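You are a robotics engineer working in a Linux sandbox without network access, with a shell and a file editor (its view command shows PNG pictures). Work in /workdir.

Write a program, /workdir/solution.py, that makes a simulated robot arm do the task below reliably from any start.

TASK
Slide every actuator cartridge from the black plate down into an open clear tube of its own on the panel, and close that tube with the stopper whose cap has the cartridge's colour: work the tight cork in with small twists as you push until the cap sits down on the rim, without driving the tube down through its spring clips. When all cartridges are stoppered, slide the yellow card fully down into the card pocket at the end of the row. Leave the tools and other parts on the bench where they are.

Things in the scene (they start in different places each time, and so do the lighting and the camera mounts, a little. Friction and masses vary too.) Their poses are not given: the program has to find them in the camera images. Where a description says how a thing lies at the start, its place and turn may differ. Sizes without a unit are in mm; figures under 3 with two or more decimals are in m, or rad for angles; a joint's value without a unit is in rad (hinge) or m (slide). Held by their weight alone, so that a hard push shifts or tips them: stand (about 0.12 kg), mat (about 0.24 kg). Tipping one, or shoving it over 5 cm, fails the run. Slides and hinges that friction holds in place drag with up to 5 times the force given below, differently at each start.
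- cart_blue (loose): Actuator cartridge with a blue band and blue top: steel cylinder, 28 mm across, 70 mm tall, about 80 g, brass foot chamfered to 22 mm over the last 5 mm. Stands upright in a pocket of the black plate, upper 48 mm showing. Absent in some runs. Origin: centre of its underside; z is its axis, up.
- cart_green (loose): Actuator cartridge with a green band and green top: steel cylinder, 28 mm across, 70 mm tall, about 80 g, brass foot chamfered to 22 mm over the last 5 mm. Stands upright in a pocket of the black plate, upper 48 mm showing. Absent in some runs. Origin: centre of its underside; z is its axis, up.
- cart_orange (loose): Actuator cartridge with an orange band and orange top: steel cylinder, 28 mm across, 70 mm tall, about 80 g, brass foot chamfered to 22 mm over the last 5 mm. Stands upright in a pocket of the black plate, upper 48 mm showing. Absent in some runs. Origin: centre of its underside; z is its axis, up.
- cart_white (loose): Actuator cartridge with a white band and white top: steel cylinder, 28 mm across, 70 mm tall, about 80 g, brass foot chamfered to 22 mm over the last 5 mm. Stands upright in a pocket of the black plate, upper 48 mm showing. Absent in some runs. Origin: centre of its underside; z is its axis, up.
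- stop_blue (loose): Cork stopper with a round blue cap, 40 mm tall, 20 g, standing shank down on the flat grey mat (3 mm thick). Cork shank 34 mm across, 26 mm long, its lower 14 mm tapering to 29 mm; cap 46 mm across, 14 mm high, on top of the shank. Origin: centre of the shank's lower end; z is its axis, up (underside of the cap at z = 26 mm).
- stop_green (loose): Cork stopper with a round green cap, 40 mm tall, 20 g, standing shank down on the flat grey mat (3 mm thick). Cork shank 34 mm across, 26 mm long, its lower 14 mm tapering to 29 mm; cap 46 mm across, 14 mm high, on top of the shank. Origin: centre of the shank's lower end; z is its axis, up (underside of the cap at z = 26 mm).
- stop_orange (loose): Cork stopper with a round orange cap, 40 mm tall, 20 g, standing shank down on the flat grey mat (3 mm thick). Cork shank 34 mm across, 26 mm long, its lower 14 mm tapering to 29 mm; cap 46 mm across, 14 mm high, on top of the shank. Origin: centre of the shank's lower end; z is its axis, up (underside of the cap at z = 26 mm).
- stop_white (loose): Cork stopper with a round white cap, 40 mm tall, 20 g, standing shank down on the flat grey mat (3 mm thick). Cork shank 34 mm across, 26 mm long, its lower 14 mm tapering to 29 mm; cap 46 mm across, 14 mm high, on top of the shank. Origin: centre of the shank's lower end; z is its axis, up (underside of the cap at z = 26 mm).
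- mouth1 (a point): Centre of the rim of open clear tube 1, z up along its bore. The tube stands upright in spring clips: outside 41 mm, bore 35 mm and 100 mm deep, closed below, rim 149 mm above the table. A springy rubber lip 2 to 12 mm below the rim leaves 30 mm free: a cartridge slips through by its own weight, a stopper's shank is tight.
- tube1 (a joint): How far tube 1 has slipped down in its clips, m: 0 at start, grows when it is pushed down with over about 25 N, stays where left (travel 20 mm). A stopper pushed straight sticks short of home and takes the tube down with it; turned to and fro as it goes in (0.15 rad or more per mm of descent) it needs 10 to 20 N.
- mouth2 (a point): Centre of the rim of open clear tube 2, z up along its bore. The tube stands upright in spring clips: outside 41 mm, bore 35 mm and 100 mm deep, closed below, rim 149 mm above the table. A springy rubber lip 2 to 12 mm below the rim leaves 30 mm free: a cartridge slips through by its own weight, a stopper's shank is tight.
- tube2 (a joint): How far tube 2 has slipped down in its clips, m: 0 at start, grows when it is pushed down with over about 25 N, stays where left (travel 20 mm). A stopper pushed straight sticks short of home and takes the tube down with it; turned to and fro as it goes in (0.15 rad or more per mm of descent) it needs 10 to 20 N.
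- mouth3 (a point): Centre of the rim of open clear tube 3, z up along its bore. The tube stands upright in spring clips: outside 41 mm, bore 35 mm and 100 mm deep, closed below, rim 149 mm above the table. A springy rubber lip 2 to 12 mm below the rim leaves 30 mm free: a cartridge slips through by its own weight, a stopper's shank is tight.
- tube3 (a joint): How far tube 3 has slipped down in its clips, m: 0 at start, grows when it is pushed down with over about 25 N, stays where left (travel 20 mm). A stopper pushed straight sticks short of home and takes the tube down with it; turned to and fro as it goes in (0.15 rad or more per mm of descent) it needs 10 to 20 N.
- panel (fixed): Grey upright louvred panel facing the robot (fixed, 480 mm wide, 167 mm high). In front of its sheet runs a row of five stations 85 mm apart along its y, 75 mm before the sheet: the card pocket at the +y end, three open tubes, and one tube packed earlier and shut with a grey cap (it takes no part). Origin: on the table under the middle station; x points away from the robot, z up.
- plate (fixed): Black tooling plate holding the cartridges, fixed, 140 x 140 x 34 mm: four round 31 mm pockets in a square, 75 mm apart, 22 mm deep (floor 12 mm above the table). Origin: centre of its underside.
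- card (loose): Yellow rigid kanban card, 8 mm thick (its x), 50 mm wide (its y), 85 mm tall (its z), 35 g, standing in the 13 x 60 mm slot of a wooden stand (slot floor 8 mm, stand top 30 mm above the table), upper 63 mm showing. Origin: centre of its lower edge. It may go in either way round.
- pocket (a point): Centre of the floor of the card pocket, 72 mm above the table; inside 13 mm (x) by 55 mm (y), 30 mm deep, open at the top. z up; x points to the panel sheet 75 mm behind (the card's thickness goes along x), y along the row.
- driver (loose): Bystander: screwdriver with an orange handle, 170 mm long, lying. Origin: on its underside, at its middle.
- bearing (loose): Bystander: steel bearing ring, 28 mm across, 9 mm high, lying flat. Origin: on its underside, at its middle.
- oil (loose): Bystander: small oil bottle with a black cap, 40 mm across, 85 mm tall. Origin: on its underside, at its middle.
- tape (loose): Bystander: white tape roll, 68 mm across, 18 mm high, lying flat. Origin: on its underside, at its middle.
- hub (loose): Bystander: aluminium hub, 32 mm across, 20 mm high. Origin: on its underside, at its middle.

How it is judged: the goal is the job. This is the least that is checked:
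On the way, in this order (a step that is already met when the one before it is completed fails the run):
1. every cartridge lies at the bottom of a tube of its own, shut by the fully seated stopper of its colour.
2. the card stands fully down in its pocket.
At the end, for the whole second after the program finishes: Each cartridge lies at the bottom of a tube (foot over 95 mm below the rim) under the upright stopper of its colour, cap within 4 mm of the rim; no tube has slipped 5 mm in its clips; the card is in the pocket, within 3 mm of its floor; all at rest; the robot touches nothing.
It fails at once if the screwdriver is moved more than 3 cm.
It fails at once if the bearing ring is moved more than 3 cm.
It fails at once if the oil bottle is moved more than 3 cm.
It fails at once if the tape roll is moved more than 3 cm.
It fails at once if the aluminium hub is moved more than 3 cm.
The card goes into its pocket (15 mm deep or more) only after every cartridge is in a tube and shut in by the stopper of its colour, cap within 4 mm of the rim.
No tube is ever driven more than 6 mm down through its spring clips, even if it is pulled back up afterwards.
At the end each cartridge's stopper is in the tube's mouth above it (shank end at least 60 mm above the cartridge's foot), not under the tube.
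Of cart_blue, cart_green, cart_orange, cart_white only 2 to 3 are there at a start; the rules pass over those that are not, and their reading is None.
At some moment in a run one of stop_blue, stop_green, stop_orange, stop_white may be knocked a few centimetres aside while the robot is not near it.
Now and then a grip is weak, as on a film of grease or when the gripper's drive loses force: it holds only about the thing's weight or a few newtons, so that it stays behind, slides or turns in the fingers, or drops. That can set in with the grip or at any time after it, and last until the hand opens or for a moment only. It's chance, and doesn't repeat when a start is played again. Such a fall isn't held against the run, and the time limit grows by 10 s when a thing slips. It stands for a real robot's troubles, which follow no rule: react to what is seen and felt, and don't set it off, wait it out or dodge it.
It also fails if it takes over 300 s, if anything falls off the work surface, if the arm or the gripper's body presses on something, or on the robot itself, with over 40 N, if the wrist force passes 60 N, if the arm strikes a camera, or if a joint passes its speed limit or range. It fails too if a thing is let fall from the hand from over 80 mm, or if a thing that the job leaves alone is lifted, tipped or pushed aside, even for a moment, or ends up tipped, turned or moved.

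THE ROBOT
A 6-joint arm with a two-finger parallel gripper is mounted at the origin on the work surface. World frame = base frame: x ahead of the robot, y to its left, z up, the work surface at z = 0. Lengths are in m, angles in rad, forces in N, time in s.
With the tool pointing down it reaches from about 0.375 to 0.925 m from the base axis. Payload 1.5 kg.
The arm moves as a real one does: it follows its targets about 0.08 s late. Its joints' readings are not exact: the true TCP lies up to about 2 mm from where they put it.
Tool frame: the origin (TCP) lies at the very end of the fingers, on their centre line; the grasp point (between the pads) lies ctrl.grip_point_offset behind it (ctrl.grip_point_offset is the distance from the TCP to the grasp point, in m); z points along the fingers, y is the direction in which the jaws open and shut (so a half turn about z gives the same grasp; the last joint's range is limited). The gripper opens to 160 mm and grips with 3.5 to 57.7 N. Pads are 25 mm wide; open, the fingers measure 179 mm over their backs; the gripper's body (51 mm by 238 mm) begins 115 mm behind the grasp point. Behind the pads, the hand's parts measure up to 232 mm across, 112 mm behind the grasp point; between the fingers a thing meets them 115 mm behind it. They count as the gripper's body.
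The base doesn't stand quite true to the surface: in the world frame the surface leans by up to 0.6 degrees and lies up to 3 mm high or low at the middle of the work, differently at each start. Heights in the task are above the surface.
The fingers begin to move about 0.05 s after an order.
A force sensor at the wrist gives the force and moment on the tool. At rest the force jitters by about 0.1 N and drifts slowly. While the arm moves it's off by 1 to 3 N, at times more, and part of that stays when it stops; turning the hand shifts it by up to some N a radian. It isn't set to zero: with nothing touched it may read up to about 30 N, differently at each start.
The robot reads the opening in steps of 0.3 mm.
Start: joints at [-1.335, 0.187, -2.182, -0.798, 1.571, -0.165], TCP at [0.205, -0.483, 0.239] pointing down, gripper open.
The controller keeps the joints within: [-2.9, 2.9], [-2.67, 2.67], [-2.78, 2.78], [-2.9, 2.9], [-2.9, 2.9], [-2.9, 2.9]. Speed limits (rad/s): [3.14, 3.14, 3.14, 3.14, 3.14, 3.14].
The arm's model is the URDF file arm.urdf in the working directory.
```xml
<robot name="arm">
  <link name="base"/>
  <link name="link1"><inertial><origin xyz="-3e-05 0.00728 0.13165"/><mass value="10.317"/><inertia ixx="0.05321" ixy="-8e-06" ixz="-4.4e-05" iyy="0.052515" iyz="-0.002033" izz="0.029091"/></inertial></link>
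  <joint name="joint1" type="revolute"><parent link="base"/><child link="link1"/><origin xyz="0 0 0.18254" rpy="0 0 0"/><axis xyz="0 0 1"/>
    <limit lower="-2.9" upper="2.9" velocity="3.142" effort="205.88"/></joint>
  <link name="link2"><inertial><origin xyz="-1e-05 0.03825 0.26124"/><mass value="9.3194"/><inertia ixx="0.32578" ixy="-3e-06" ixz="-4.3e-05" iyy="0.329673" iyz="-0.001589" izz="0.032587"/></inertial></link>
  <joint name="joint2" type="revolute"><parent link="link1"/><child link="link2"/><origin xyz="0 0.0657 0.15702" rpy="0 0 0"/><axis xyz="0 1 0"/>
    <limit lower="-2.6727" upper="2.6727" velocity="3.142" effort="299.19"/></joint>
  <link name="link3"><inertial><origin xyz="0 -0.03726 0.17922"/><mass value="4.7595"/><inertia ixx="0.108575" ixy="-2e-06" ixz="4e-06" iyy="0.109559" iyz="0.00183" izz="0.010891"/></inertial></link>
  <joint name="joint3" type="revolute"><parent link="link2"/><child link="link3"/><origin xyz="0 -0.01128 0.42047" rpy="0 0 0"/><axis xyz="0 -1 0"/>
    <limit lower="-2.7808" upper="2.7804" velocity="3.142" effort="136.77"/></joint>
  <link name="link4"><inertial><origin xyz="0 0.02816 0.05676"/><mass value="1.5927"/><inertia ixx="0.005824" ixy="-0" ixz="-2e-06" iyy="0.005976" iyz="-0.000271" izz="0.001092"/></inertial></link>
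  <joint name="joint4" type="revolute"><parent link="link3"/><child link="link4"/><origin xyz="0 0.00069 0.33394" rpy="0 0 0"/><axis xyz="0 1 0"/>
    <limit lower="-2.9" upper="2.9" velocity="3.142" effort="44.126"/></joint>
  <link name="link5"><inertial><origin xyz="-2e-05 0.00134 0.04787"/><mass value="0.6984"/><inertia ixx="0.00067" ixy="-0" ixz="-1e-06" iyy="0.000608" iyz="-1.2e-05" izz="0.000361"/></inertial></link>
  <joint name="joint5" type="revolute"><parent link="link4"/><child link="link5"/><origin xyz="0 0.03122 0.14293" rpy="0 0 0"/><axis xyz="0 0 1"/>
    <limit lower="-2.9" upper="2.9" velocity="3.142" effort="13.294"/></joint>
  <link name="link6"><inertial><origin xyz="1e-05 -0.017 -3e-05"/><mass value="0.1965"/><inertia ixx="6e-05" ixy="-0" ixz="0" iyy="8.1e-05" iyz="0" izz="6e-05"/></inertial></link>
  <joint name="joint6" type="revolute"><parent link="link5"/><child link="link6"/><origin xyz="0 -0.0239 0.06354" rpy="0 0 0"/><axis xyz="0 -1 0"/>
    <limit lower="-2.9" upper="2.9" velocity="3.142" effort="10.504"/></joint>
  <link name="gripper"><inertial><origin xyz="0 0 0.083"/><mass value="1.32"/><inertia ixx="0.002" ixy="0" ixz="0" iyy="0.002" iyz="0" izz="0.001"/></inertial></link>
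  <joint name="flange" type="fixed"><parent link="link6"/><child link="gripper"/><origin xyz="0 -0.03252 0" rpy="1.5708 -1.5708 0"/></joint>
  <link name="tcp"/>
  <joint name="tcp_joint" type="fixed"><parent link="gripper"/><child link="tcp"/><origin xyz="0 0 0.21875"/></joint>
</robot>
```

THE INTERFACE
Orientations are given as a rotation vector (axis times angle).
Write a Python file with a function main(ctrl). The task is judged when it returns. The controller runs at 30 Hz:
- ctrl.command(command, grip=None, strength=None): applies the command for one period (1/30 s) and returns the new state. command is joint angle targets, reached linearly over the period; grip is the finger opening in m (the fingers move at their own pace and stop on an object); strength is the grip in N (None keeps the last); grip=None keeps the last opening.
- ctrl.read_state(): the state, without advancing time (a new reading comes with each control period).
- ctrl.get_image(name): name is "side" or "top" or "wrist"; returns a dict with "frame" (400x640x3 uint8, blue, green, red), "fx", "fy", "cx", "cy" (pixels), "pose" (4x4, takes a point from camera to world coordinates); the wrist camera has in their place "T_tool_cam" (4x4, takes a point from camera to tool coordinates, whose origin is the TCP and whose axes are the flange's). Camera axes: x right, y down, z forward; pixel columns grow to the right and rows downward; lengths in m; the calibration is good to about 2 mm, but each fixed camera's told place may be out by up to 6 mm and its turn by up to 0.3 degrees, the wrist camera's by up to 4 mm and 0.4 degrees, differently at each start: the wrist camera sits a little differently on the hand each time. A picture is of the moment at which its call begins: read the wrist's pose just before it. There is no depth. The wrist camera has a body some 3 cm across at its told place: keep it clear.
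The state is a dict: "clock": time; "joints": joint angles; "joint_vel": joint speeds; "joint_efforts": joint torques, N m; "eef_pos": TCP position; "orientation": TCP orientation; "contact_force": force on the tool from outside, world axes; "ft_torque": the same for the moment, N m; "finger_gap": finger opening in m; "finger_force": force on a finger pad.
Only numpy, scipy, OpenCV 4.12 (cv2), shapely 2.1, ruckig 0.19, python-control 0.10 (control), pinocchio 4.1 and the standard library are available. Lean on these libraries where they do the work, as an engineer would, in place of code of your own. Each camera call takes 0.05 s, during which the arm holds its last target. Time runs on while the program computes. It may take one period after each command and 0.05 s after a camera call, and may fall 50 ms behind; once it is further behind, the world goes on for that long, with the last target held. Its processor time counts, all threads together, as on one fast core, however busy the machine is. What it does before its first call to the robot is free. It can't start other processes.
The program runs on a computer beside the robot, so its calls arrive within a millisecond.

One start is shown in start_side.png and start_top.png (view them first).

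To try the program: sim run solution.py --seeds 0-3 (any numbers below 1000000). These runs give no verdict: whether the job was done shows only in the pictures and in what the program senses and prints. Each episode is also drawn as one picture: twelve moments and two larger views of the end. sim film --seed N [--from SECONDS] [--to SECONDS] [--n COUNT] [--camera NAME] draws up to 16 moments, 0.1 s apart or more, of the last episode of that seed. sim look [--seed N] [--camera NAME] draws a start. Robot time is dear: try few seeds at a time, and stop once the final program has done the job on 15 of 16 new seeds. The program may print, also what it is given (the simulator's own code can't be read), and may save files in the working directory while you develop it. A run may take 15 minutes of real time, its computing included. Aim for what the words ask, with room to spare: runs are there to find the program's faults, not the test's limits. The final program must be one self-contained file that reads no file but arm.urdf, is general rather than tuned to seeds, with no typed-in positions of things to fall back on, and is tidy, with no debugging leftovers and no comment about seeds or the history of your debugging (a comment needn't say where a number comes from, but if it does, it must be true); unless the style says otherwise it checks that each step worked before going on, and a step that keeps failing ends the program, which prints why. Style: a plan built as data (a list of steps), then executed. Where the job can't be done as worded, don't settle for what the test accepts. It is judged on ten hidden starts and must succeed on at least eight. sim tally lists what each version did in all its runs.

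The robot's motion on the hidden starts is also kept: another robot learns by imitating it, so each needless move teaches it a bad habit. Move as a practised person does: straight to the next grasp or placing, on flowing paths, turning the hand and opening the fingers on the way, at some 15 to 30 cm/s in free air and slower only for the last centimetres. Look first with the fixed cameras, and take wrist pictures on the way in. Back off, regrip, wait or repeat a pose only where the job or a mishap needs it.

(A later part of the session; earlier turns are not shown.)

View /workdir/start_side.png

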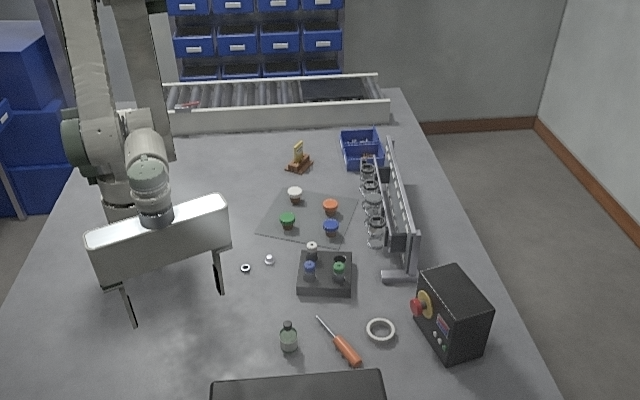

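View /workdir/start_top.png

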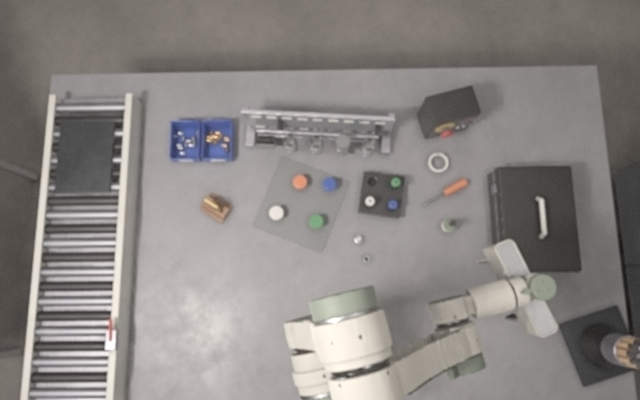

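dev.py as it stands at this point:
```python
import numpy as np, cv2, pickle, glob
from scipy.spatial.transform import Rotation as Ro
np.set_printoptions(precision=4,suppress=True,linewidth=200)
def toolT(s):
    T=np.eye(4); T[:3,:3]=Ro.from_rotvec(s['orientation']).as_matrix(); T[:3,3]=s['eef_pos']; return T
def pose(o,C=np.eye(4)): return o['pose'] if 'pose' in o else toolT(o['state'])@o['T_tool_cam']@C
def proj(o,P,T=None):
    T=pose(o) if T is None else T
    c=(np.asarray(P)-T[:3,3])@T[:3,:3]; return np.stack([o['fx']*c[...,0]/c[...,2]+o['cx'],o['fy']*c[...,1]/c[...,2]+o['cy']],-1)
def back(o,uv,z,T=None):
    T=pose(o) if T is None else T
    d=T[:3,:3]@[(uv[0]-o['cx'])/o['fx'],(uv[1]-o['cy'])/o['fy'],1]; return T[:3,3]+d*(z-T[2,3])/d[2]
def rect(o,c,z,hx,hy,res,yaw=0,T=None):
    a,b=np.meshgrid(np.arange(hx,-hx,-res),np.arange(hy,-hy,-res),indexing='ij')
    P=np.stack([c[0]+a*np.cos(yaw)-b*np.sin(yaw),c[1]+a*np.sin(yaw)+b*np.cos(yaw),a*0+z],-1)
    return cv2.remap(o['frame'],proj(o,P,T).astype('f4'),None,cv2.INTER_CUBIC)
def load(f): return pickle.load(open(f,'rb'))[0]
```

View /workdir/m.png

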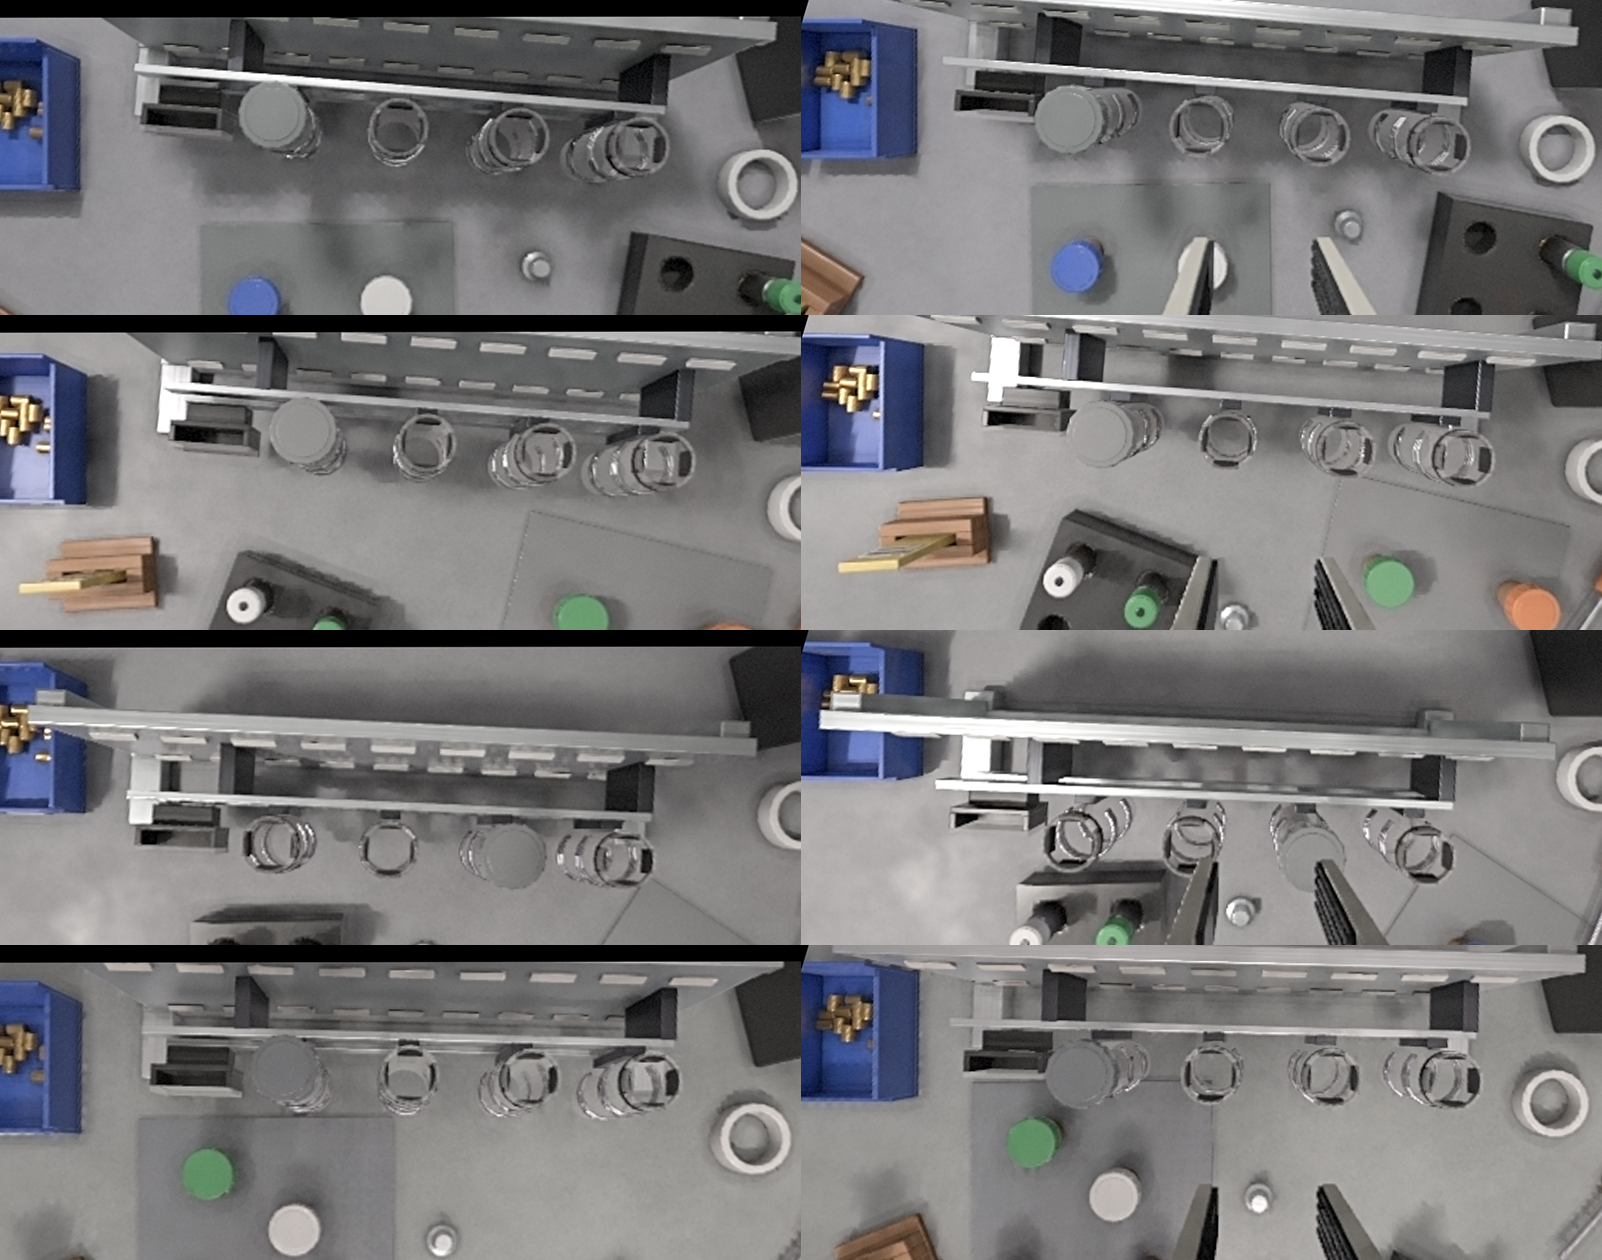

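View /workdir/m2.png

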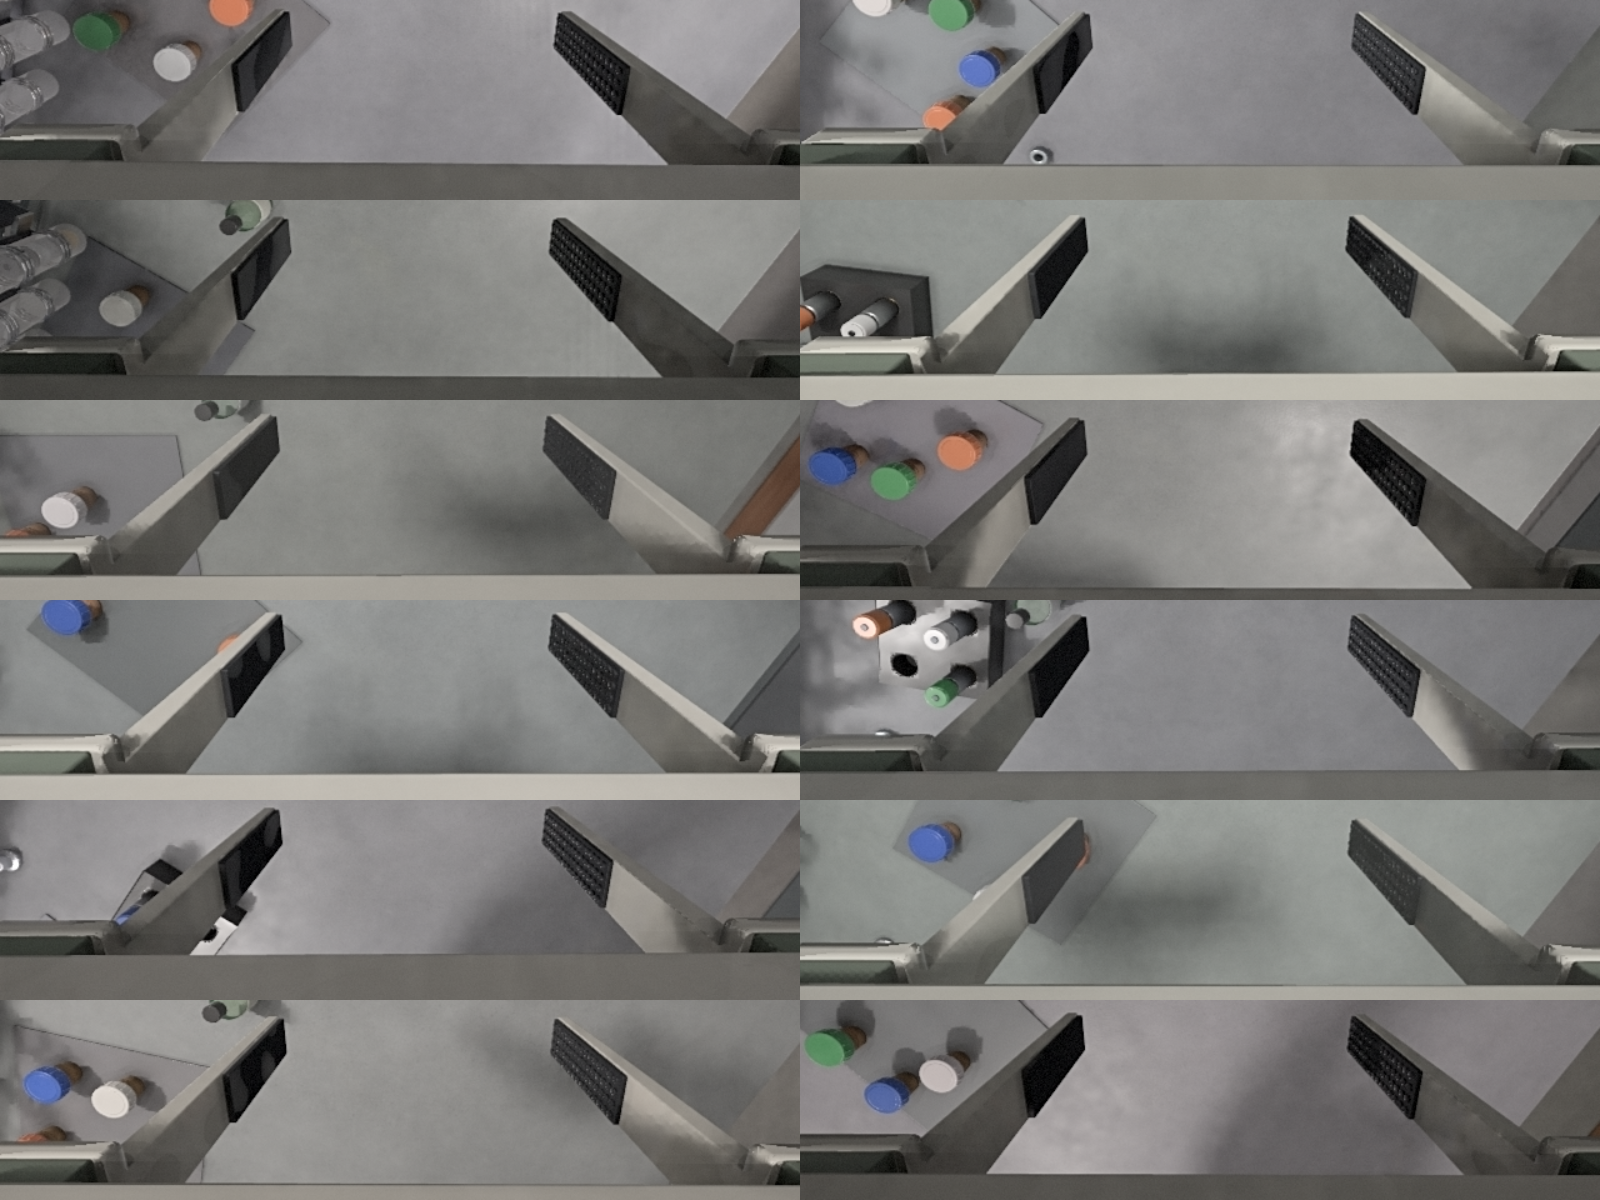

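```bash
cd /workdir; cat > per.py <<'E'
import numpy as np, cv2
from scipy.optimize import least_squares
from scipy.spatial.transform import Rotation
from dev import *
COLOURS=('blue','green','orange','white')
def rot2(a): return np.array([[np.cos(a),-np.sin(a)],[np.sin(a),np.cos(a)]])
class View:
    def __init__(s,shot,pose):
        s.pose=pose; s.f=np.array([shot['fx'],shot['fy']]); s.c=np.array([shot['cx'],shot['cy']])
        fr=shot['frame']; s.grey_level=np.median(fr[::8,::8].reshape(-1,3),0)
        s.img=fr.astype('f4')/s.grey_level.astype('f4')
    def project(s,P):
        c=(P-s.pose[:3,3])@s.pose[:3,:3]; return c[...,:2]/c[...,2:]*s.f+s.c
    def on_plane(s,uv,z):
        d=np.concatenate([(uv-s.c)/s.f,np.ones_like(uv[...,:1])],-1)@s.pose[:3,:3].T
        return s.pose[:3,3]+d*(z-s.pose[2,3])/d[...,2:]
    def at(s,uv): return cv2.remap(s.img,uv.astype('f4'),None,cv2.INTER_LINEAR,borderMode=cv2.BORDER_REPLICATE)
    def plan(s,c,z,half,res):
        g=np.stack(np.meshgrid(c[0]+np.arange(-half[0],half[0],res),c[1]+np.arange(-half[1],half[1],res),[z],indexing='ij'),-1)[:,:,0]
        return s.at(s.project(g)),g
def tint(img,c):
    b,g,r=np.moveaxis(img,-1,0)
    if c=='blue': return b-np.maximum(g,r)
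    if c=='green': return g-np.maximum(b,r)
    if c=='orange': return np.minimum(r-g,(r-b)*.7)
    if c=='yellow': return np.minimum(g,r)-b
    if c=='white': return np.minimum(np.minimum(b,g),r)
def ring(r0,r1,res):
    n=int(np.ceil(r1/res)); d=np.hypot(*np.mgrid[-n:n+1,-n:n+1])*res; return ((d>=r0)&(d<=r1)).astype('u1')
def disc_score(t,r,res,m):
    return cv2.erode(t,ring(.4*r,r-m,res))-cv2.dilate(t,ring(r+1.6*m,r+1.6*m+res,res))
def edges(v,uv,n,reach,sign=0):
    t=np.arange(-reach-.5,reach+.75,.5)
    p=v.at(uv[:,None]+n[:,None]*t[:,None]); d=p[:,2:]-p[:,:-2]
    e=np.linalg.norm(d,axis=2) if not np.any(sign) else np.maximum(d.sum(2)*np.reshape(sign,(-1,1)),0)/1.73
    k=e[:,1:-1].argmax(1)+1; i=np.arange(len(k)); a,b,c=e[i,k-1],e[i,k],e[i,k+1]
    ok=(b>=a)&(b>=c)&(b>.04)
    return t[k+1]+.25*(a-c)/np.minimum(a-2*b+c,-1e-6)*ok,b*ok
def fit_cyl(v,c,r,h,reach=(3,1.5),free_r=False):
    c=np.array(c,float); a=np.linspace(0,2*np.pi,48,endpoint=False); u=np.c_[np.cos(a),np.sin(a),0*a]; tn=np.c_[-u[:,1],u[:,0],0*a]
    for re in reach:
        near=u@(v.pose[:3,3]-c)>r
        P=c+r*u-np.outer(near,[0,0,h]); uv=v.project(P); t=v.project(P+1e-4*tn)-uv; n=np.c_[-t[:,1],t[:,0]]; n/=np.linalg.norm(n,axis=1)[:,None]
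        o,w=edges(v,uv,n,re); ok=w>0
        J=np.stack([((v.project(P+1e-4*d)-uv)*n).sum(1)/1e-4 for d in (np.eye(3)[0],np.eye(3)[1],u)],1)
        W=ok*1.
        for it in range(5):
            x=np.linalg.solve((J.T*W)@J+np.diag([1,1,1 if free_r else 1e12]),(J.T*W)@o); res=o-J@x; W=ok/(1+(res/.4)**2)
        c[:2]+=x[:2]
    return c,W.mean(),r+x[2]
E
cat > t1.py <<'E'
from per import *
for f in sorted(glob.glob('data/[sp]*')):
    o=load(f)[0]; v=View(o,o['pose']); res=.003
    im,g=v.plan((.56,0),.043,(.3,.55),res); line=f
    for c in COLOURS:
        s=disc_score(tint(im,c),.023,res,.006); i=np.unravel_index(s.argmax(),s.shape); b=s[i]; cv2.circle(s,i[::-1],8,-1,-1)
        line+=f' {c} {g[i][:2].round(3)} {b:.2f}/{s.max():.2f}'
    print(line)
E
python3 t1.py
```

```text
data/p188265.pkl blue [0.542 0.128] 0.29/-0.00 green [0.425 0.131] 0.20/0.10 orange [ 0.44  -0.016] 0.29/0.15 white [0.545 0.008] 0.54/0.01
data/p2.pkl blue [ 0.404 -0.259] 0.29/0.15 green [ 0.548 -0.169] 0.18/0.09 orange [ 0.521 -0.31 ] 0.28/0.06 white [ 0.419 -0.124] 0.60/0.04
data/p209497.pkl blue [ 0.461 -0.262] 0.33/0.16 green [ 0.413 -0.196] 0.21/0.13 orange [ 0.335 -0.283] 0.31/0.07 white [ 0.407 -0.343] 0.61/-0.01
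data/p248256.pkl blue [0.464 0.062] 0.22/0.12 green [0.605 0.167] 0.18/0.08 orange [0.458 0.197] 0.32/0.04 white [0.554 0.089] 0.52/0.00
data/s194234.pkl blue [ 0.347 -0.271] 0.35/-0.00 green [ 0.533 -0.238] 0.14/0.08 orange [ 0.389 -0.334] 0.34/0.17 white [ 0.434 -0.235] 0.46/0.01
data/s199430.pkl blue [ 0.425 -0.238] 0.30/-0.00 green [ 0.476 -0.301] 0.18/0.02 orange [ 0.452 -0.145] 0.31/0.16 white [ 0.563 -0.283] 0.39/0.12
data/s199657.pkl blue [ 0.488 -0.025] 0.28/0.00 green [ 0.413 -0.007] 0.18/0.07 orange [ 0.407 -0.079] 0.33/0.09 white [ 0.47  -0.148] 0.45/-0.00
data/s200864.pkl blue [0.383 0.224] 0.23/0.15 green [0.488 0.074] 0.14/0.00 orange [0.506 0.212] 0.31/0.16 white [0.407 0.101] 0.50/0.00
data/s203651.pkl blue [ 0.458 -0.064] 0.26/0.13 green [0.503 0.002] 0.15/0.06 orange [ 0.587 -0.034] 0.27/0.09 white [ 0.536 -0.118] 0.47/-0.00
data/s205939.pkl blue [ 0.587 -0.169] 0.32/0.18 green [ 0.512 -0.178] 0.22/0.12 orange [ 0.446 -0.253] 0.38/0.08 white [ 0.578 -0.286] 0.42/-0.00
data/s207869.pkl blue [ 0.551 -0.253] 0.27/0.13 green [ 0.518 -0.337] 0.18/0.01 orange [ 0.35  -0.283] 0.30/0.04 white [ 0.374 -0.208] 0.55/0.04
data/s210433.pkl blue [0.422 0.044] 0.32/-0.00 green [0.428 0.221] 0.22/0.10 orange [0.47  0.143] 0.29/0.15 white [0.575 0.086] 0.61/-0.00
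data/s210837.pkl blue [0.533 0.065] 0.26/0.10 green [0.614 0.137] 0.23/0.02 orange [0.428 0.104] 0.32/0.08 white [0.458 0.176] 0.49/0.16
data/s212713.pkl blue [ 0.476 -0.265] 0.32/0.16 green [ 0.407 -0.385] 0.15/0.07 orange [ 0.317 -0.319] 0.27/0.07 white [ 0.386 -0.214] 0.50/0.11
data/s216062.pkl blue [ 0.563 -0.157] 0.28/0.15 green [ 0.452 -0.034] 0.17/0.08 orange [ 0.569 -0.043] 0.25/0.10 white [ 0.482 -0.169] 0.41/0.04
data/s217268.pkl blue [ 0.509 -0.142] 0.31/0.11 green [ 0.584 -0.181] 0.20/0.11 orange [ 0.542 -0.337] 0.29/0.18 white [ 0.452 -0.199] 0.51/0.04
data/s219656.pkl blue [ 0.416 -0.025] 0.25/0.01 green [ 0.548 -0.115] 0.17/0.07 orange [ 0.464 -0.121] 0.30/0.08 white [0.527 0.005] 0.51/0.15
data/s221627.pkl blue [0.371 0.2  ] 0.26/-0.00 green [0.395 0.341] 0.18/0.09 orange [0.47 0.32] 0.29/0.07 white [0.485 0.236] 0.60/0.08
data/s221735.pkl blue [ 0.371 -0.355] 0.30/0.02 green [ 0.464 -0.298] 0.15/0.07 orange [ 0.383 -0.178] 0.31/0.15 white [ 0.503 -0.169] 0.44/0.08
data/s222678.pkl blue [0.299 0.344] 0.28/0.00 green [0.332 0.257] 0.23/0.10 orange [0.395 0.404] 0.30/0.07 white [0.446 0.314] 0.52/-0.01
data/s223316.pkl blue [0.614 0.044] 0.26/-0.00 green [0.65  0.167] 0.16/0.02 orange [0.506 0.089] 0.30/0.14 white [0.512 0.197] 0.57/-0.00
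data/s233562.pkl blue [0.53  0.218] 0.28/0.03 green [0.509 0.119] 0.21/0.01 orange [0.407 0.218] 0.31/0.16 white [0.431 0.083] 0.49/0.14
data/s234525.pkl blue [ 0.434 -0.304] 0.30/0.11 green [ 0.398 -0.178] 0.18/0.10 orange [ 0.479 -0.139] 0.32/0.03 white [ 0.557 -0.247] 0.60/0.08
data/s238533.pkl blue [0.428 0.098] 0.24/0.12 green [0.464 0.164] 0.18/0.08 orange [0.569 0.059] 0.27/0.09 white [0.497 0.071] 0.53/0.07
data/s242687.pkl blue [0.545 0.266] 0.33/0.11 green [0.443 0.137] 0.24/0.01 orange [0.536 0.137] 0.36/0.17 white [0.47  0.284] 0.50/0.01
data/s243299.pkl blue [0.395 0.212] 0.24/0.13 green [0.443 0.077] 0.18/0.07 orange [0.551 0.2  ] 0.29/0.05 white [0.497 0.134] 0.52/0.01
data/s245910.pkl blue [0.527 0.293] 0.21/0.02 green [0.506 0.197] 0.12/0.02 orange [0.407 0.164] 0.27/0.14 white [0.371 0.332] 0.30/0.00
data/s247506.pkl blue [0.38  0.314] 0.31/0.01 green [0.515 0.221] 0.18/0.09 orange [0.389 0.209] 0.32/0.16 white [0.509 0.326] 0.56/0.04
```

```bash
cd /workdir; cat > t2.py <<'E'
from per import *
import sys
def corr(x):
    C=np.eye(4); C[:3,:3]=Rotation.from_rotvec(x[3:6]).as_matrix(); C[:3,3]=x[:3]; return C
cal={}
for f in sorted(glob.glob('data/p*')):
    L=load(f); v=View(L[0],L[0]['pose']); res=.003
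    im,g=v.plan((.56,0),.043,(.3,.55),res); marks=[]
    for c in COLOURS:
        s=disc_score(tint(im,c),.023,res,.006); marks.append(g[np.unravel_index(s.argmax(),s.shape)])
    obs=[]
    for o in L[2:]:
        v=View(o,pose(o))
        for k,c in enumerate(COLOURS):
            uv=v.project(marks[k])
            if not(25<uv[0]<615 and 25<uv[1]<215): continue
            im,g=v.plan(marks[k],.043,(.05,.05),.0015); s=disc_score(tint(im,c),.023,.0015,.005)
            p=g[np.unravel_index(s.argmax(),s.shape)]
            if s.max()<.08: continue
            p,q,r=fit_cyl(v,p,.023,.013,(4,2,1.5),True)
            if q>.6: obs.append((o,k,v.project(p),r,q))
    def R(x,kk):
        C=corr(x); r=[]
        for o,k,uv,_,_ in obs:
            P=np.r_[x[9+2*k:11+2*k],0]; P[2]=.043+x[6]+x[7]*(P[0]-.5)+x[8]*P[1]
            p=proj(o,P,pose(o,C)); c=np.array([o['cx'],o['cy']]); d=(p-c)/o['fx']; p=c+(p-c)*(1+kk*x[17]*d@d)
            r+=list((p-uv)/.3)
        return np.r_[r,x[:3]/.0025,x[3:6]/.004,x[6]/.002,x[7:9]/.006,x[17]]
    for kk in (0,1):
        s=least_squares(R,np.r_[np.zeros(9),np.array(marks)[:,:2].ravel(),0],args=(kk,),x_scale=.001)
        r=s.fun[:2*len(obs)].reshape(-1,2)*.3
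        print(f,len(obs),'rms',r.std().round(2),s.x[:9]*1e3,s.x[17],'r',np.mean([o[3] for o in obs]))
    print(np.sqrt(np.diag(np.linalg.inv(s.jac.T@s.jac)))[:9]*1e3)
    print([(o[0]['tag'],*a.round(1).tolist()) for o,a in zip(obs,r)])
    cal[f]=s.x
pickle.dump(cal,open('cal.pkl','wb'))
E
python3 t2.py
```

```text
data/p188265.pkl 16 rms 0.2 [-0.522  -0.7245  1.0755  1.032   3.3233 -6.076   0.7827  0.0892  0.3683] 0.0 r 0.022615645482054574
data/p188265.pkl 16 rms 0.2 [-0.7436 -0.7276  1.2866  0.8307  3.7309 -6.1946  0.9159  0.3438  1.9024] -0.004065118630805488 r 0.022615645482054574
[0.9253 0.9096 1.6134 1.9497 1.7888 1.4619 1.6003 5.5195 5.2516]
[('end', -0.2, 0.2), ('end', 0.0, 0.1), ('end', 0.3, -0.1), ('end', 0.0, 0.1), ('mid', -0.3, 0.0), ('mid', 0.2, 0.1), ('end', 0.5, -0.6), ('end', -0.2, 0.0), ('mid', -0.3, 0.1), ('end', -0.1, 0.1), ('end', -0.2, 0.1), ('end', 0.2, 0.0), ('mid', -0.1, -0.1), ('mid', 0.1, -0.2), ('end', -0.0, 0.1), ('end', -0.0, 0.0)]
data/p2.pkl 14 rms 0.23 [ 0.6322  0.6069 -1.9178 -0.857   5.5344 -1.2006 -1.2959  2.0704  0.5958] 0.0 r 0.022415693300968643
data/p2.pkl 14 rms 0.23 [ 0.7728  0.5286 -1.9223 -0.7193  5.4147 -1.2405 -1.2823  2.0675  0.0826] -0.0016290528573806857 r 0.022415693300968643
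[1.3139 1.8618 1.9411 2.0817 1.9274 2.4218 1.6848 5.8408 5.1826]
[('start', 0.0, -0.0), ('end', -0.3, -0.1), ('end', -0.2, -0.2), ('end', -0.3, 0.0), ('end', -0.3, -0.1), ('mid', 0.3, 0.2), ('mid', 0.5, 0.2), ('mid', 0.5, 0.2), ('mid', 0.3, 0.1), ('end', -0.0, -0.4), ('mid', -0.3, 0.2), ('mid', 0.2, -0.0), ('end', 0.0, -0.2), ('end', -0.2, 0.1)]
data/p209497.pkl 8 rms 0.32 [ 1.6702  0.4133 -0.6296 -0.4196  6.297   1.1622 -0.5132  1.1454 18.2231] 0.0 r 0.02225242715447526
data/p209497.pkl 8 rms 0.24 [ 1.1395 -0.8108 -0.5653  2.9811  5.6555  0.579  -0.2767  0.6335 11.0271] -0.05749403913040104 r 0.02225242715447526
[1.7228 1.9807 2.1904 3.5721 2.4524 3.4536 1.7703 5.9604 4.9364]
[('start', 0.0, 0.2), ('mid', 0.4, -0.1), ('mid', 0.0, 0.0), ('mid', -0.3, -0.3), ('end', -0.0, 0.0), ('end', -0.5, -0.2), ('end', 0.4, 0.3), ('mid', -0.0, 0.0)]
data/p248256.pkl 15 rms 0.22 [-1.4714 -1.16    2.2683 -1.0883  4.9762 -7.1348  1.5636  0.011   0.5022] 0.0 r 0.02277683600525197
data/p248256.pkl 15 rms 0.21 [-1.5406 -1.1768  2.3532 -1.1191  5.1831 -7.1184  1.6197 -0.2547  0.5814] -0.001391215722440592 r 0.02277683600525197
[0.7902 0.9426 1.6727 2.1338 1.8072 1.3489 1.6274 5.4582 4.9938]
[('end', 0.1, 0.3), ('end', 0.1, 0.1), ('mid', -0.0, 0.3), ('mid', 0.1, 0.1), ('end', 0.2, -0.4), ('mid', 0.1, -0.2), ('mid', 0.1, -0.6), ('end', -0.2, 0.1), ('mid', 0.2, 0.3), ('end', -0.3, 0.1), ('end', 0.2, -0.4), ('end', -0.1, 0.1), ('mid', -0.1, 0.1), ('end', 0.0, 0.0), ('end', -0.2, 0.0)]
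```

```bash
cd /workdir; cat > t3.py <<'E'
from per import *
cal=pickle.load(open('cal.pkl','rb'))
def corr(x):
    C=np.eye(4); C[:3,:3]=Rotation.from_rotvec(x[3:6]).as_matrix(); C[:3,3]=x[:3]; return C
rows=[]
for f in ['data/p188265.pkl','data/p248256.pkl']:
  L=load(f)
  row=[]
  for o in (L[2],L[6]):
    T=o['T_tool_cam']@corr(cal[f]); g=o['state']['finger_gap']/2
    for s in (-1,1):
        P=np.array([[.0125,s*g,0],[-.0125,s*g,0],[-.0125,s*g,-.055],[.0125,s*g,-.055]]); uv=proj(o,P,T); c=uv.mean(0).astype(int)-[28,48]
        im=cv2.resize(o['frame'][c[1]:c[1]+100,c[0]:c[0]+56],None,fx=7,fy=7,interpolation=cv2.INTER_CUBIC); im=(255*(im/255)**.6).astype('u1')
        cv2.polylines(im,[((uv-c+.5)*7-.5).round().astype(int)],True,(0,0,255)); row.append(im)
  rows.append(np.hstack(row))
cv2.imwrite('m.png',np.vstack(rows))
E
python3 t3.py
```

View /workdir/m.png

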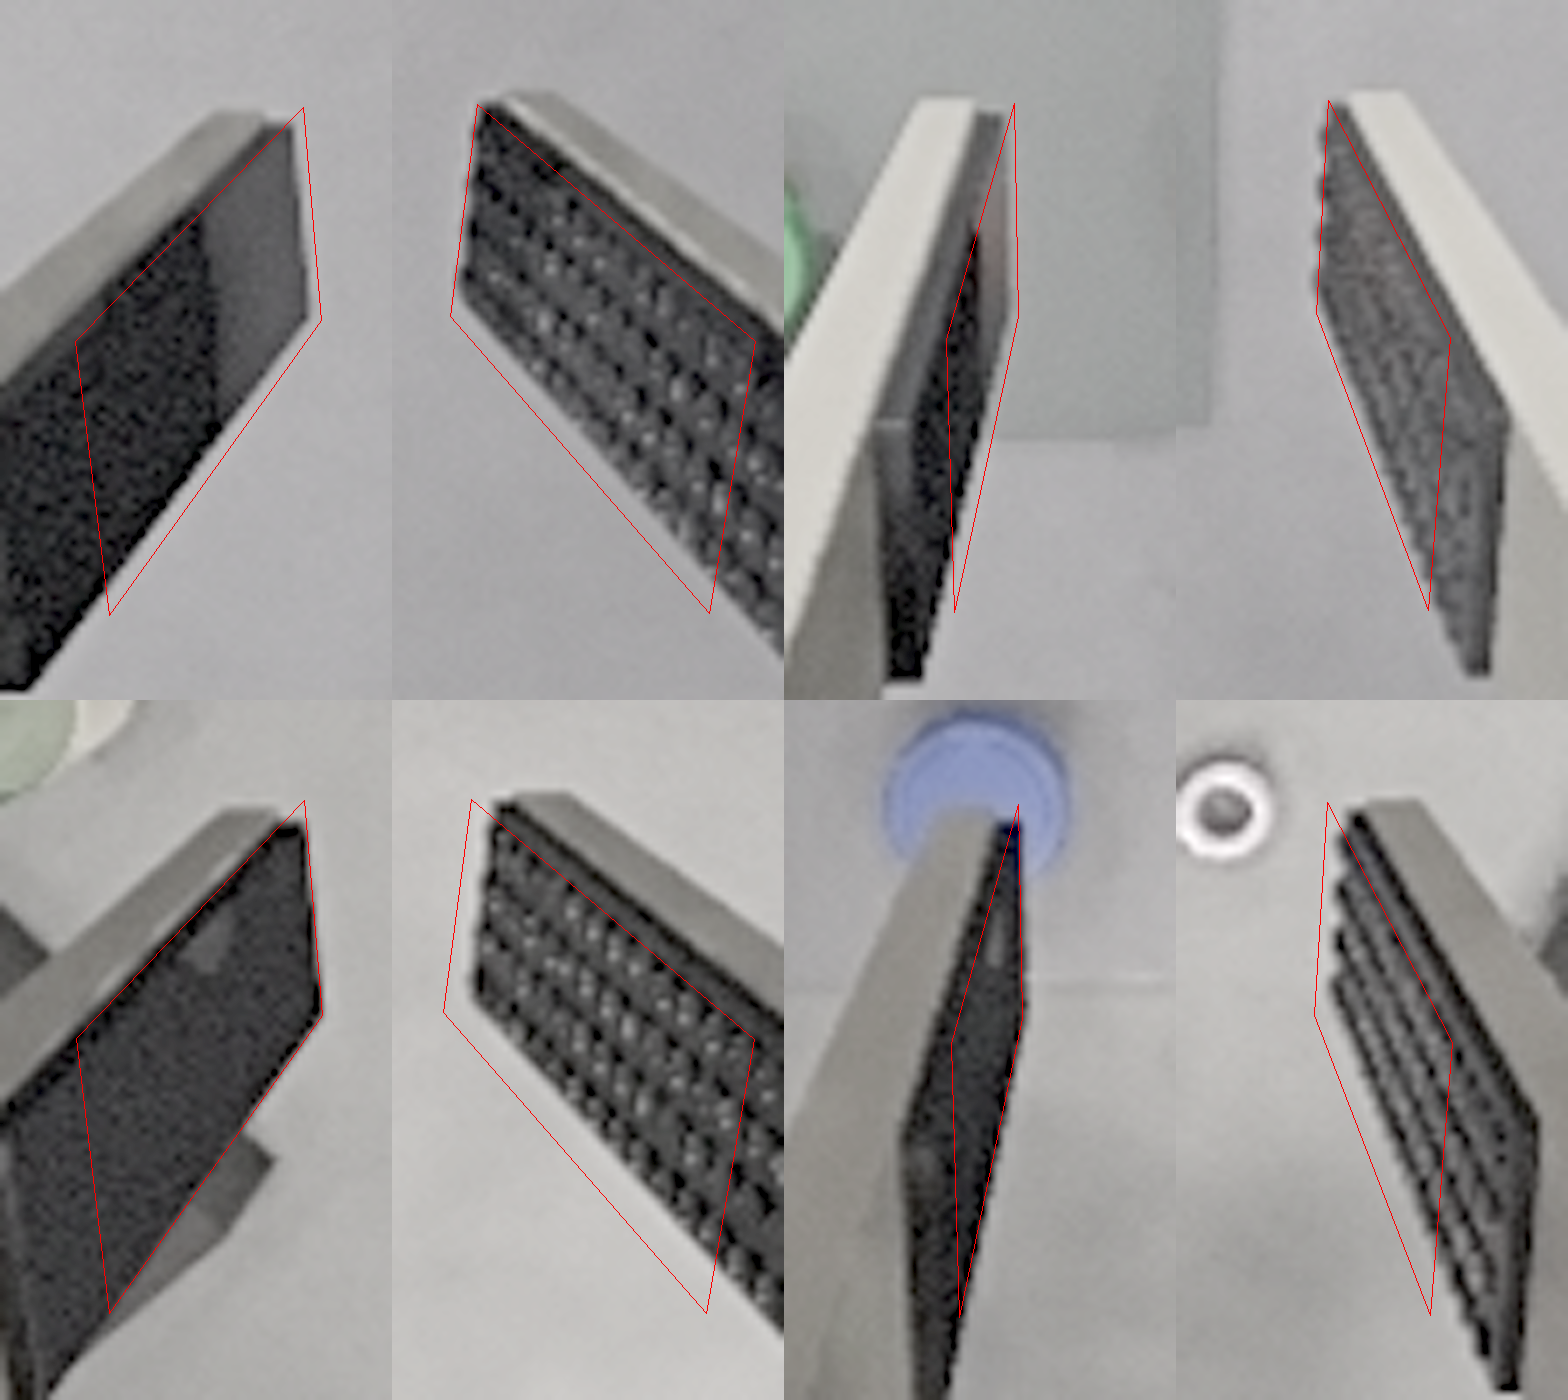

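```bash
cd /workdir; cat > t4.py <<'E'
from per import *
def corr(x):
    C=np.eye(4); C[:3,:3]=Rotation.from_rotvec(x[3:6]).as_matrix(); C[:3,3]=x[:3]; return C
def model(m,gap):
    w,z0,L,t,dl,dr,zb=m; P=[];Q=[];S=[];K=[]
    u=np.linspace(.12,.88,10)[:,None]
    for s,d in((-1,dl),(1,dr)):
        a=s*(gap/2+d); b=s*(gap/2+t)
        for k,(p,q) in enumerate([((w,a,z0),(-w,a,z0)),((-w,a,z0),(-w,a,-L)),((-w,b,-L),(w,b,-L)),((w,b,-L),(w,b,z0))]):
            p,q=np.array(p),np.array(q); P.append(p+u*(q-p)); Q.append(np.tile((q-p)*s,(10,1))); S+=[1]*10;K+=[k+(s+1)*2]*10
    y=np.linspace(-.04,.04,10); P.append(np.c_[y*0+.0255,y,y*0+zb]); Q.append(np.tile([0,.1,0],(10,1))); S+=[0]*10;K+=[8]*10
    return np.vstack(P),np.vstack(Q),np.array(S),np.array(K)
m=np.array([.011,-.0005,.068,.003,0,0,-.1265])
fs=sorted(glob.glob('data/[ps]*')); Ls=[[o for o in load(f)[2:] if o['tag']!='mid' and o['state']['finger_gap']>.05] for f in fs]
X=np.zeros((len(fs),6))
def meas(o,x,reach,coarse):
    v=View(o,o['T_tool_cam']@corr(x)); P,Q,S,K=model(m,o['state']['finger_gap']); uv=v.project(P); t=v.project(P+1e-3*Q)-uv
    n=np.c_[-t[:,1],t[:,0]]; n/=np.linalg.norm(n,axis=1)[:,None]
    v.img=np.log(v.img+.1)
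    of,w=edges(v,uv,n,reach,1); o2,w2=edges(v,uv,n,reach*2,0); of[S==0]=o2[S==0]; w[S==0]=w2[S==0]
    return uv+n*of[:,None],n,w>.04
from scipy.sparse import lil_matrix
for it,reach in enumerate((8,5,3,2,2)):
    ob=[(i,o,*meas(o,X[i],reach,0)) for i,L in enumerate(Ls) for o in L]
    def R(z):
        r=[]
        for i,o,uv,n,ok in ob:
            r.append(((proj(o,model(z[:7],o['state']['finger_gap'])[0],o['T_tool_cam']@corr(z[7+6*i:13+6*i]))-uv)*n).sum(1)*ok/.5)
        pr=(z[7:].reshape(-1,6)/[.0023,.0023,.0023,.004,.004,.004]).ravel()
        return np.r_[np.concatenate(r),pr,(z[4]-0)/.0001]
    sp=lil_matrix((len(ob)*90+X.size+1,7+X.size),dtype=int); sp[:,:7]=1
    for j,b in enumerate(ob): sp[90*j:90*j+90,7+6*b[0]:13+6*b[0]]=1
    for j in range(X.size): sp[90*len(ob)+j,7+j]=1
    s=least_squares(R,np.r_[m,X.ravel()],jac_sparsity=sp,loss='soft_l1',x_scale=1e-3,max_nfev=25)
    m=s.x[:7]; X=s.x[7:].reshape(-1,6); r=s.fun[:90*len(ob)].reshape(-1,9,10)*.5
    print(m*1e3,np.median(abs(r)),np.median(r,axis=(0,2)),np.median(abs(r),axis=(0,2)))
print(X*1e3,X.mean(0)*1e3,X.std(0)*1e3)
E
time python3 t4.py
```

```text
[  11.304    -2.0491   68.8838    2.4552    0.2702    0.9755 -127.945 ] 0.27802869256679485 [-0.0283 -0.0473 -0.0522 -0.0452 -0.0324 -0.0664 -0.0189 -0.0044  0.    ] [0.2591 0.2705 0.2348 0.312  0.3059 0.4334 0.2235 0.232  0.2677]
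[  11.2733   -2.2704   69.0133    2.4247    0.2039    0.8875 -128.8315] 0.2589059081864733 [ 0.0014 -0.0488 -0.0438 -0.0392 -0.0724  0.0047 -0.0244  0.0021  0.    ] [0.2457 0.2276 0.2219 0.3415 0.2912 0.4768 0.2198 0.2393 0.0481]
[  11.2666   -2.5162   69.0989    2.4539    0.1499    0.8222 -129.2874] 0.22662127755755346 [ 0.0034 -0.0173 -0.0195 -0.0176 -0.074  -0.0056 -0.0113  0.0049  0.    ] [0.2167 0.1957 0.198  0.2728 0.2785 0.4374 0.2012 0.2416 0.    ]
[  11.3321   -2.4214   69.1878    2.4577    0.1847    0.8402 -129.2692] 0.19089965111310095 [ 0.     -0.024  -0.0136  0.     -0.0419  0.     -0.0057 -0.0053  0.    ] [0.1788 0.1611 0.1917 0.2227 0.2482 0.2867 0.194  0.2015 0.    ]
[  11.3516   -2.3107   69.1823    2.4569    0.1925    0.865  -129.3734] 0.18188100208338615 [ 0.     -0.017  -0.0244  0.     -0.0282  0.     -0.0042 -0.0093  0.    ] [0.1683 0.151  0.2053 0.2245 0.23   0.2784 0.1939 0.195  0.    ]
[[  1.734   -1.3851   0.8075 -10.4064  -2.1044   6.7181]
 [ -0.1865   2.7207  -2.9298  24.0407  -2.2833  -0.1929]
 [ -0.6793  -7.4822   1.2027 -63.7842  -0.9622   2.2697]
 [ -1.0876   4.6983   1.2569  26.085    1.04     6.8216]
 [ -2.49     2.6907   0.3158  -0.1826  -3.6155  -3.2611]
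 [ -1.9931   1.2712  -1.9553  -1.9173  -2.7989   1.3253]
 [ -0.6442  -2.2228  -2.6643  -2.7011  -4.0828  -0.3485]
 [ -4.9282  -1.7937  -4.2007 -11.9303  14.8007 -16.6259]
 [  2.5199   7.403    0.6999  37.0776   6.0873  -0.8387]
 [ -0.7764  -1.9707   1.4058   0.1036   0.7295  -1.8028]
 [ -4.9066   0.5356   1.0051  -9.8233  17.9608 -15.4504]
 [ -0.3136  -0.9776  -2.0252  -5.3186  -0.435    4.8238]
 [  2.5689  -7.451    1.3824 -63.2519   3.6745   4.4968]
 [  1.0004   3.5998  -0.1429  29.6934  -1.6841   0.3718]
 [ -0.3819  -0.759    2.2587   1.2494  -0.3868  -0.542 ]
 [ -0.4736   0.9414   1.1728   0.5768   5.7382  -2.5529]
 [  1.311    0.2641  -0.917    4.7496   7.2532   3.1965]
 [  0.0519   0.8051   0.9466   1.5215   0.4324   3.6958]
 [  1.1709  -9.5395   1.0938 -67.4886   2.6582   1.9199]
 [ -1.5153  -0.8987  -0.3909  -0.2387   4.2301   1.7801]
 [  6.3567   3.1033  -2.659   14.8337 -15.6683   6.0916]
 [  0.6279   3.6368   2.2482   6.3777  -0.6887  -3.582 ]
 [ -0.1508  -0.6321   0.4716   5.4571   0.8832   7.7419]
 [  3.6304  -1.8515  -1.5509   2.1175  -8.083    6.9897]
 [ -0.3857  -6.7449   2.1046 -60.7436   1.7925  -4.0884]
 [ -1.4525   1.2617   1.0691   3.6891  -2.9322   0.6438]
 [ -3.529    2.7966  -1.2733  -0.2979   6.3509 -15.9586]
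 [  2.4043   0.4231  -3.3156   6.0993   2.0442   4.1031]] [-0.0899 -0.2699 -0.1637 -4.8004  1.0697 -0.0805] [ 2.3778  3.8103  1.8145 26.6876  6.2455  6.4277]

real	0m38.899s
user	0m37.506s
sys	0m2.020s
```

```bash
cd /workdir; python3 - <<'E'
s=open('t4.py').read()
s=s.replace("m=np.array([.011,-.0005,.068,.003,0,0,-.1265])","m=np.array([.0113,-.002,.069,.0025,0,0.0007,-.1265])")
s=s.replace("    of,w=edges(v,uv,n,reach,1); o2,w2=edges(v,uv,n,reach*2,0); of[S==0]=o2[S==0]; w[S==0]=w2[S==0]\n","""    if coarse:
        sh=np.mgrid[-12:13,-12:13].reshape(2,-1).T[:,None]
        sc=np.clip((v.at(uv+sh+1.5*n)-v.at(uv+sh-1.5*n)).mean(2),-.4,.4)[:,S>0].sum(1); uv=uv+sh[sc.argmax()]
    of,w=edges(v,uv,n,reach,1); w[S==0]=0
""").replace("(8,5,3,2,2)","(3,2,2)").replace("X[i],reach,0)","X[i],reach,it==0)").replace("max_nfev=25","max_nfev=40,tr_options=dict(atol=1e-10,btol=1e-10)").replace("(z[4]-0)/.0001","(z[4]-0)/.00001")
open('t4.py','w').write(s)
E
time python3 t4.py
```

```text
[  11.3418   -1.9337   68.9013    2.4435    0.1436    0.908  -126.5   ] 0.1407117020429332 [ 0.0042  0.0067  0.     -0.0034 -0.012   0.0027 -0.0098 -0.0138  0.    ] [0.1905 0.1215 0.1548 0.1555 0.2282 0.2926 0.178  0.1221 0.    ]
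[  11.3239   -2.0913   68.9424    2.4256    0.0694    0.8536 -126.5   ] 0.13001038033988344 [ 0.0039  0.02   -0.0016  0.0223 -0.0301  0.     -0.003  -0.0335  0.    ] [0.1797 0.1118 0.1778 0.1326 0.2075 0.2981 0.1668 0.1124 0.    ]
[  11.3249   -2.0752   68.9326    2.4329    0.0736    0.8571 -126.5   ] 0.12482881648322605 [ 0.0042  0.0102 -0.009   0.0133 -0.0231  0.     -0.0085 -0.0308  0.    ] [0.1558 0.1068 0.1694 0.1431 0.1953 0.2932 0.1596 0.1049 0.    ]
[[  1.5927   0.9627   0.6065   2.5792  -1.425    5.8608]
 [ -0.324   -1.5231  -1.6055   0.7803  -1.2431   0.1064]
 [ -1.067    4.2076  -1.1194   0.6274   0.9281   0.3857]
 [ -1.1196   0.2313   2.5536   1.2435   1.6349   6.9925]
 [ -2.7051   2.6672   0.6564  -0.1902  -2.4899  -3.4712]
 [ -2.1923   1.241   -1.6252  -1.9419  -1.7381   1.203 ]
 [ -0.8399  -1.6717  -2.4766   0.4081  -3.0259  -0.422 ]
 [ -0.2358  -1.1507  -2.1605  -2.3142   3.0069   2.5818]
 [  2.8541   0.8288   2.4639   0.7646   5.1758   0.077 ]
 [ -0.8461  -1.8747   1.6656   0.8029   1.1709  -1.9825]
 [ -4.4151   2.4207   0.5777   0.2369  14.6103 -17.4905]
 [ -0.4097  -0.4602  -1.7912  -2.2299   0.2891   5.1186]
 [  1.974    3.8611  -0.7398  -2.6343   6.5023   4.0169]
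 [  0.8553  -1.553    1.2738   1.1743  -0.7307   0.8581]
 [  2.0123  -0.3223   0.4037   1.5299  -4.7389  12.3951]
 [ -0.5885   0.9086   1.484    0.5957   6.3104  -2.9227]
 [  1.2969  -0.7566  -0.3805  -0.6267   7.4443   3.0045]
 [ -0.0438   0.7606   1.2737   1.4453   0.9786   3.53  ]
 [  1.3305   2.2726  -1.1781  -5.154    1.8373   0.5782]
 [ -1.6206  -1.0788  -0.0296  -1.0472   4.7898   1.4501]
 [  2.0639  -0.1664  -0.3989  -1.1929   0.4646  -2.7353]
 [  3.5275   3.0835   0.3216   0.9859  -6.5288  10.9239]
 [ -0.2936  -1.6459   1.0425  -0.0156   1.5741   7.2394]
 [  0.2505  -2.2693   0.0907   1.1513   3.6176  -2.2412]
 [ -0.4413   4.2555   0.2052  -1.7743   2.5883  -2.2172]
 [ -1.5032   0.2829   1.6067  -1.5492  -2.5717   0.4174]
 [  0.4337   1.4519   1.1842  -2.1102  -3.155    1.4815]
 [  2.2819  -0.7872  -2.7262  -0.1793   2.7128   3.8857]] [ 0.0653  0.5063  0.0421 -0.3084  1.3567  1.3794] [1.7539 1.8984 1.4322 1.6587 4.2321 5.3323]

real	0m16.164s
user	0m15.091s
sys	0m1.570s
```

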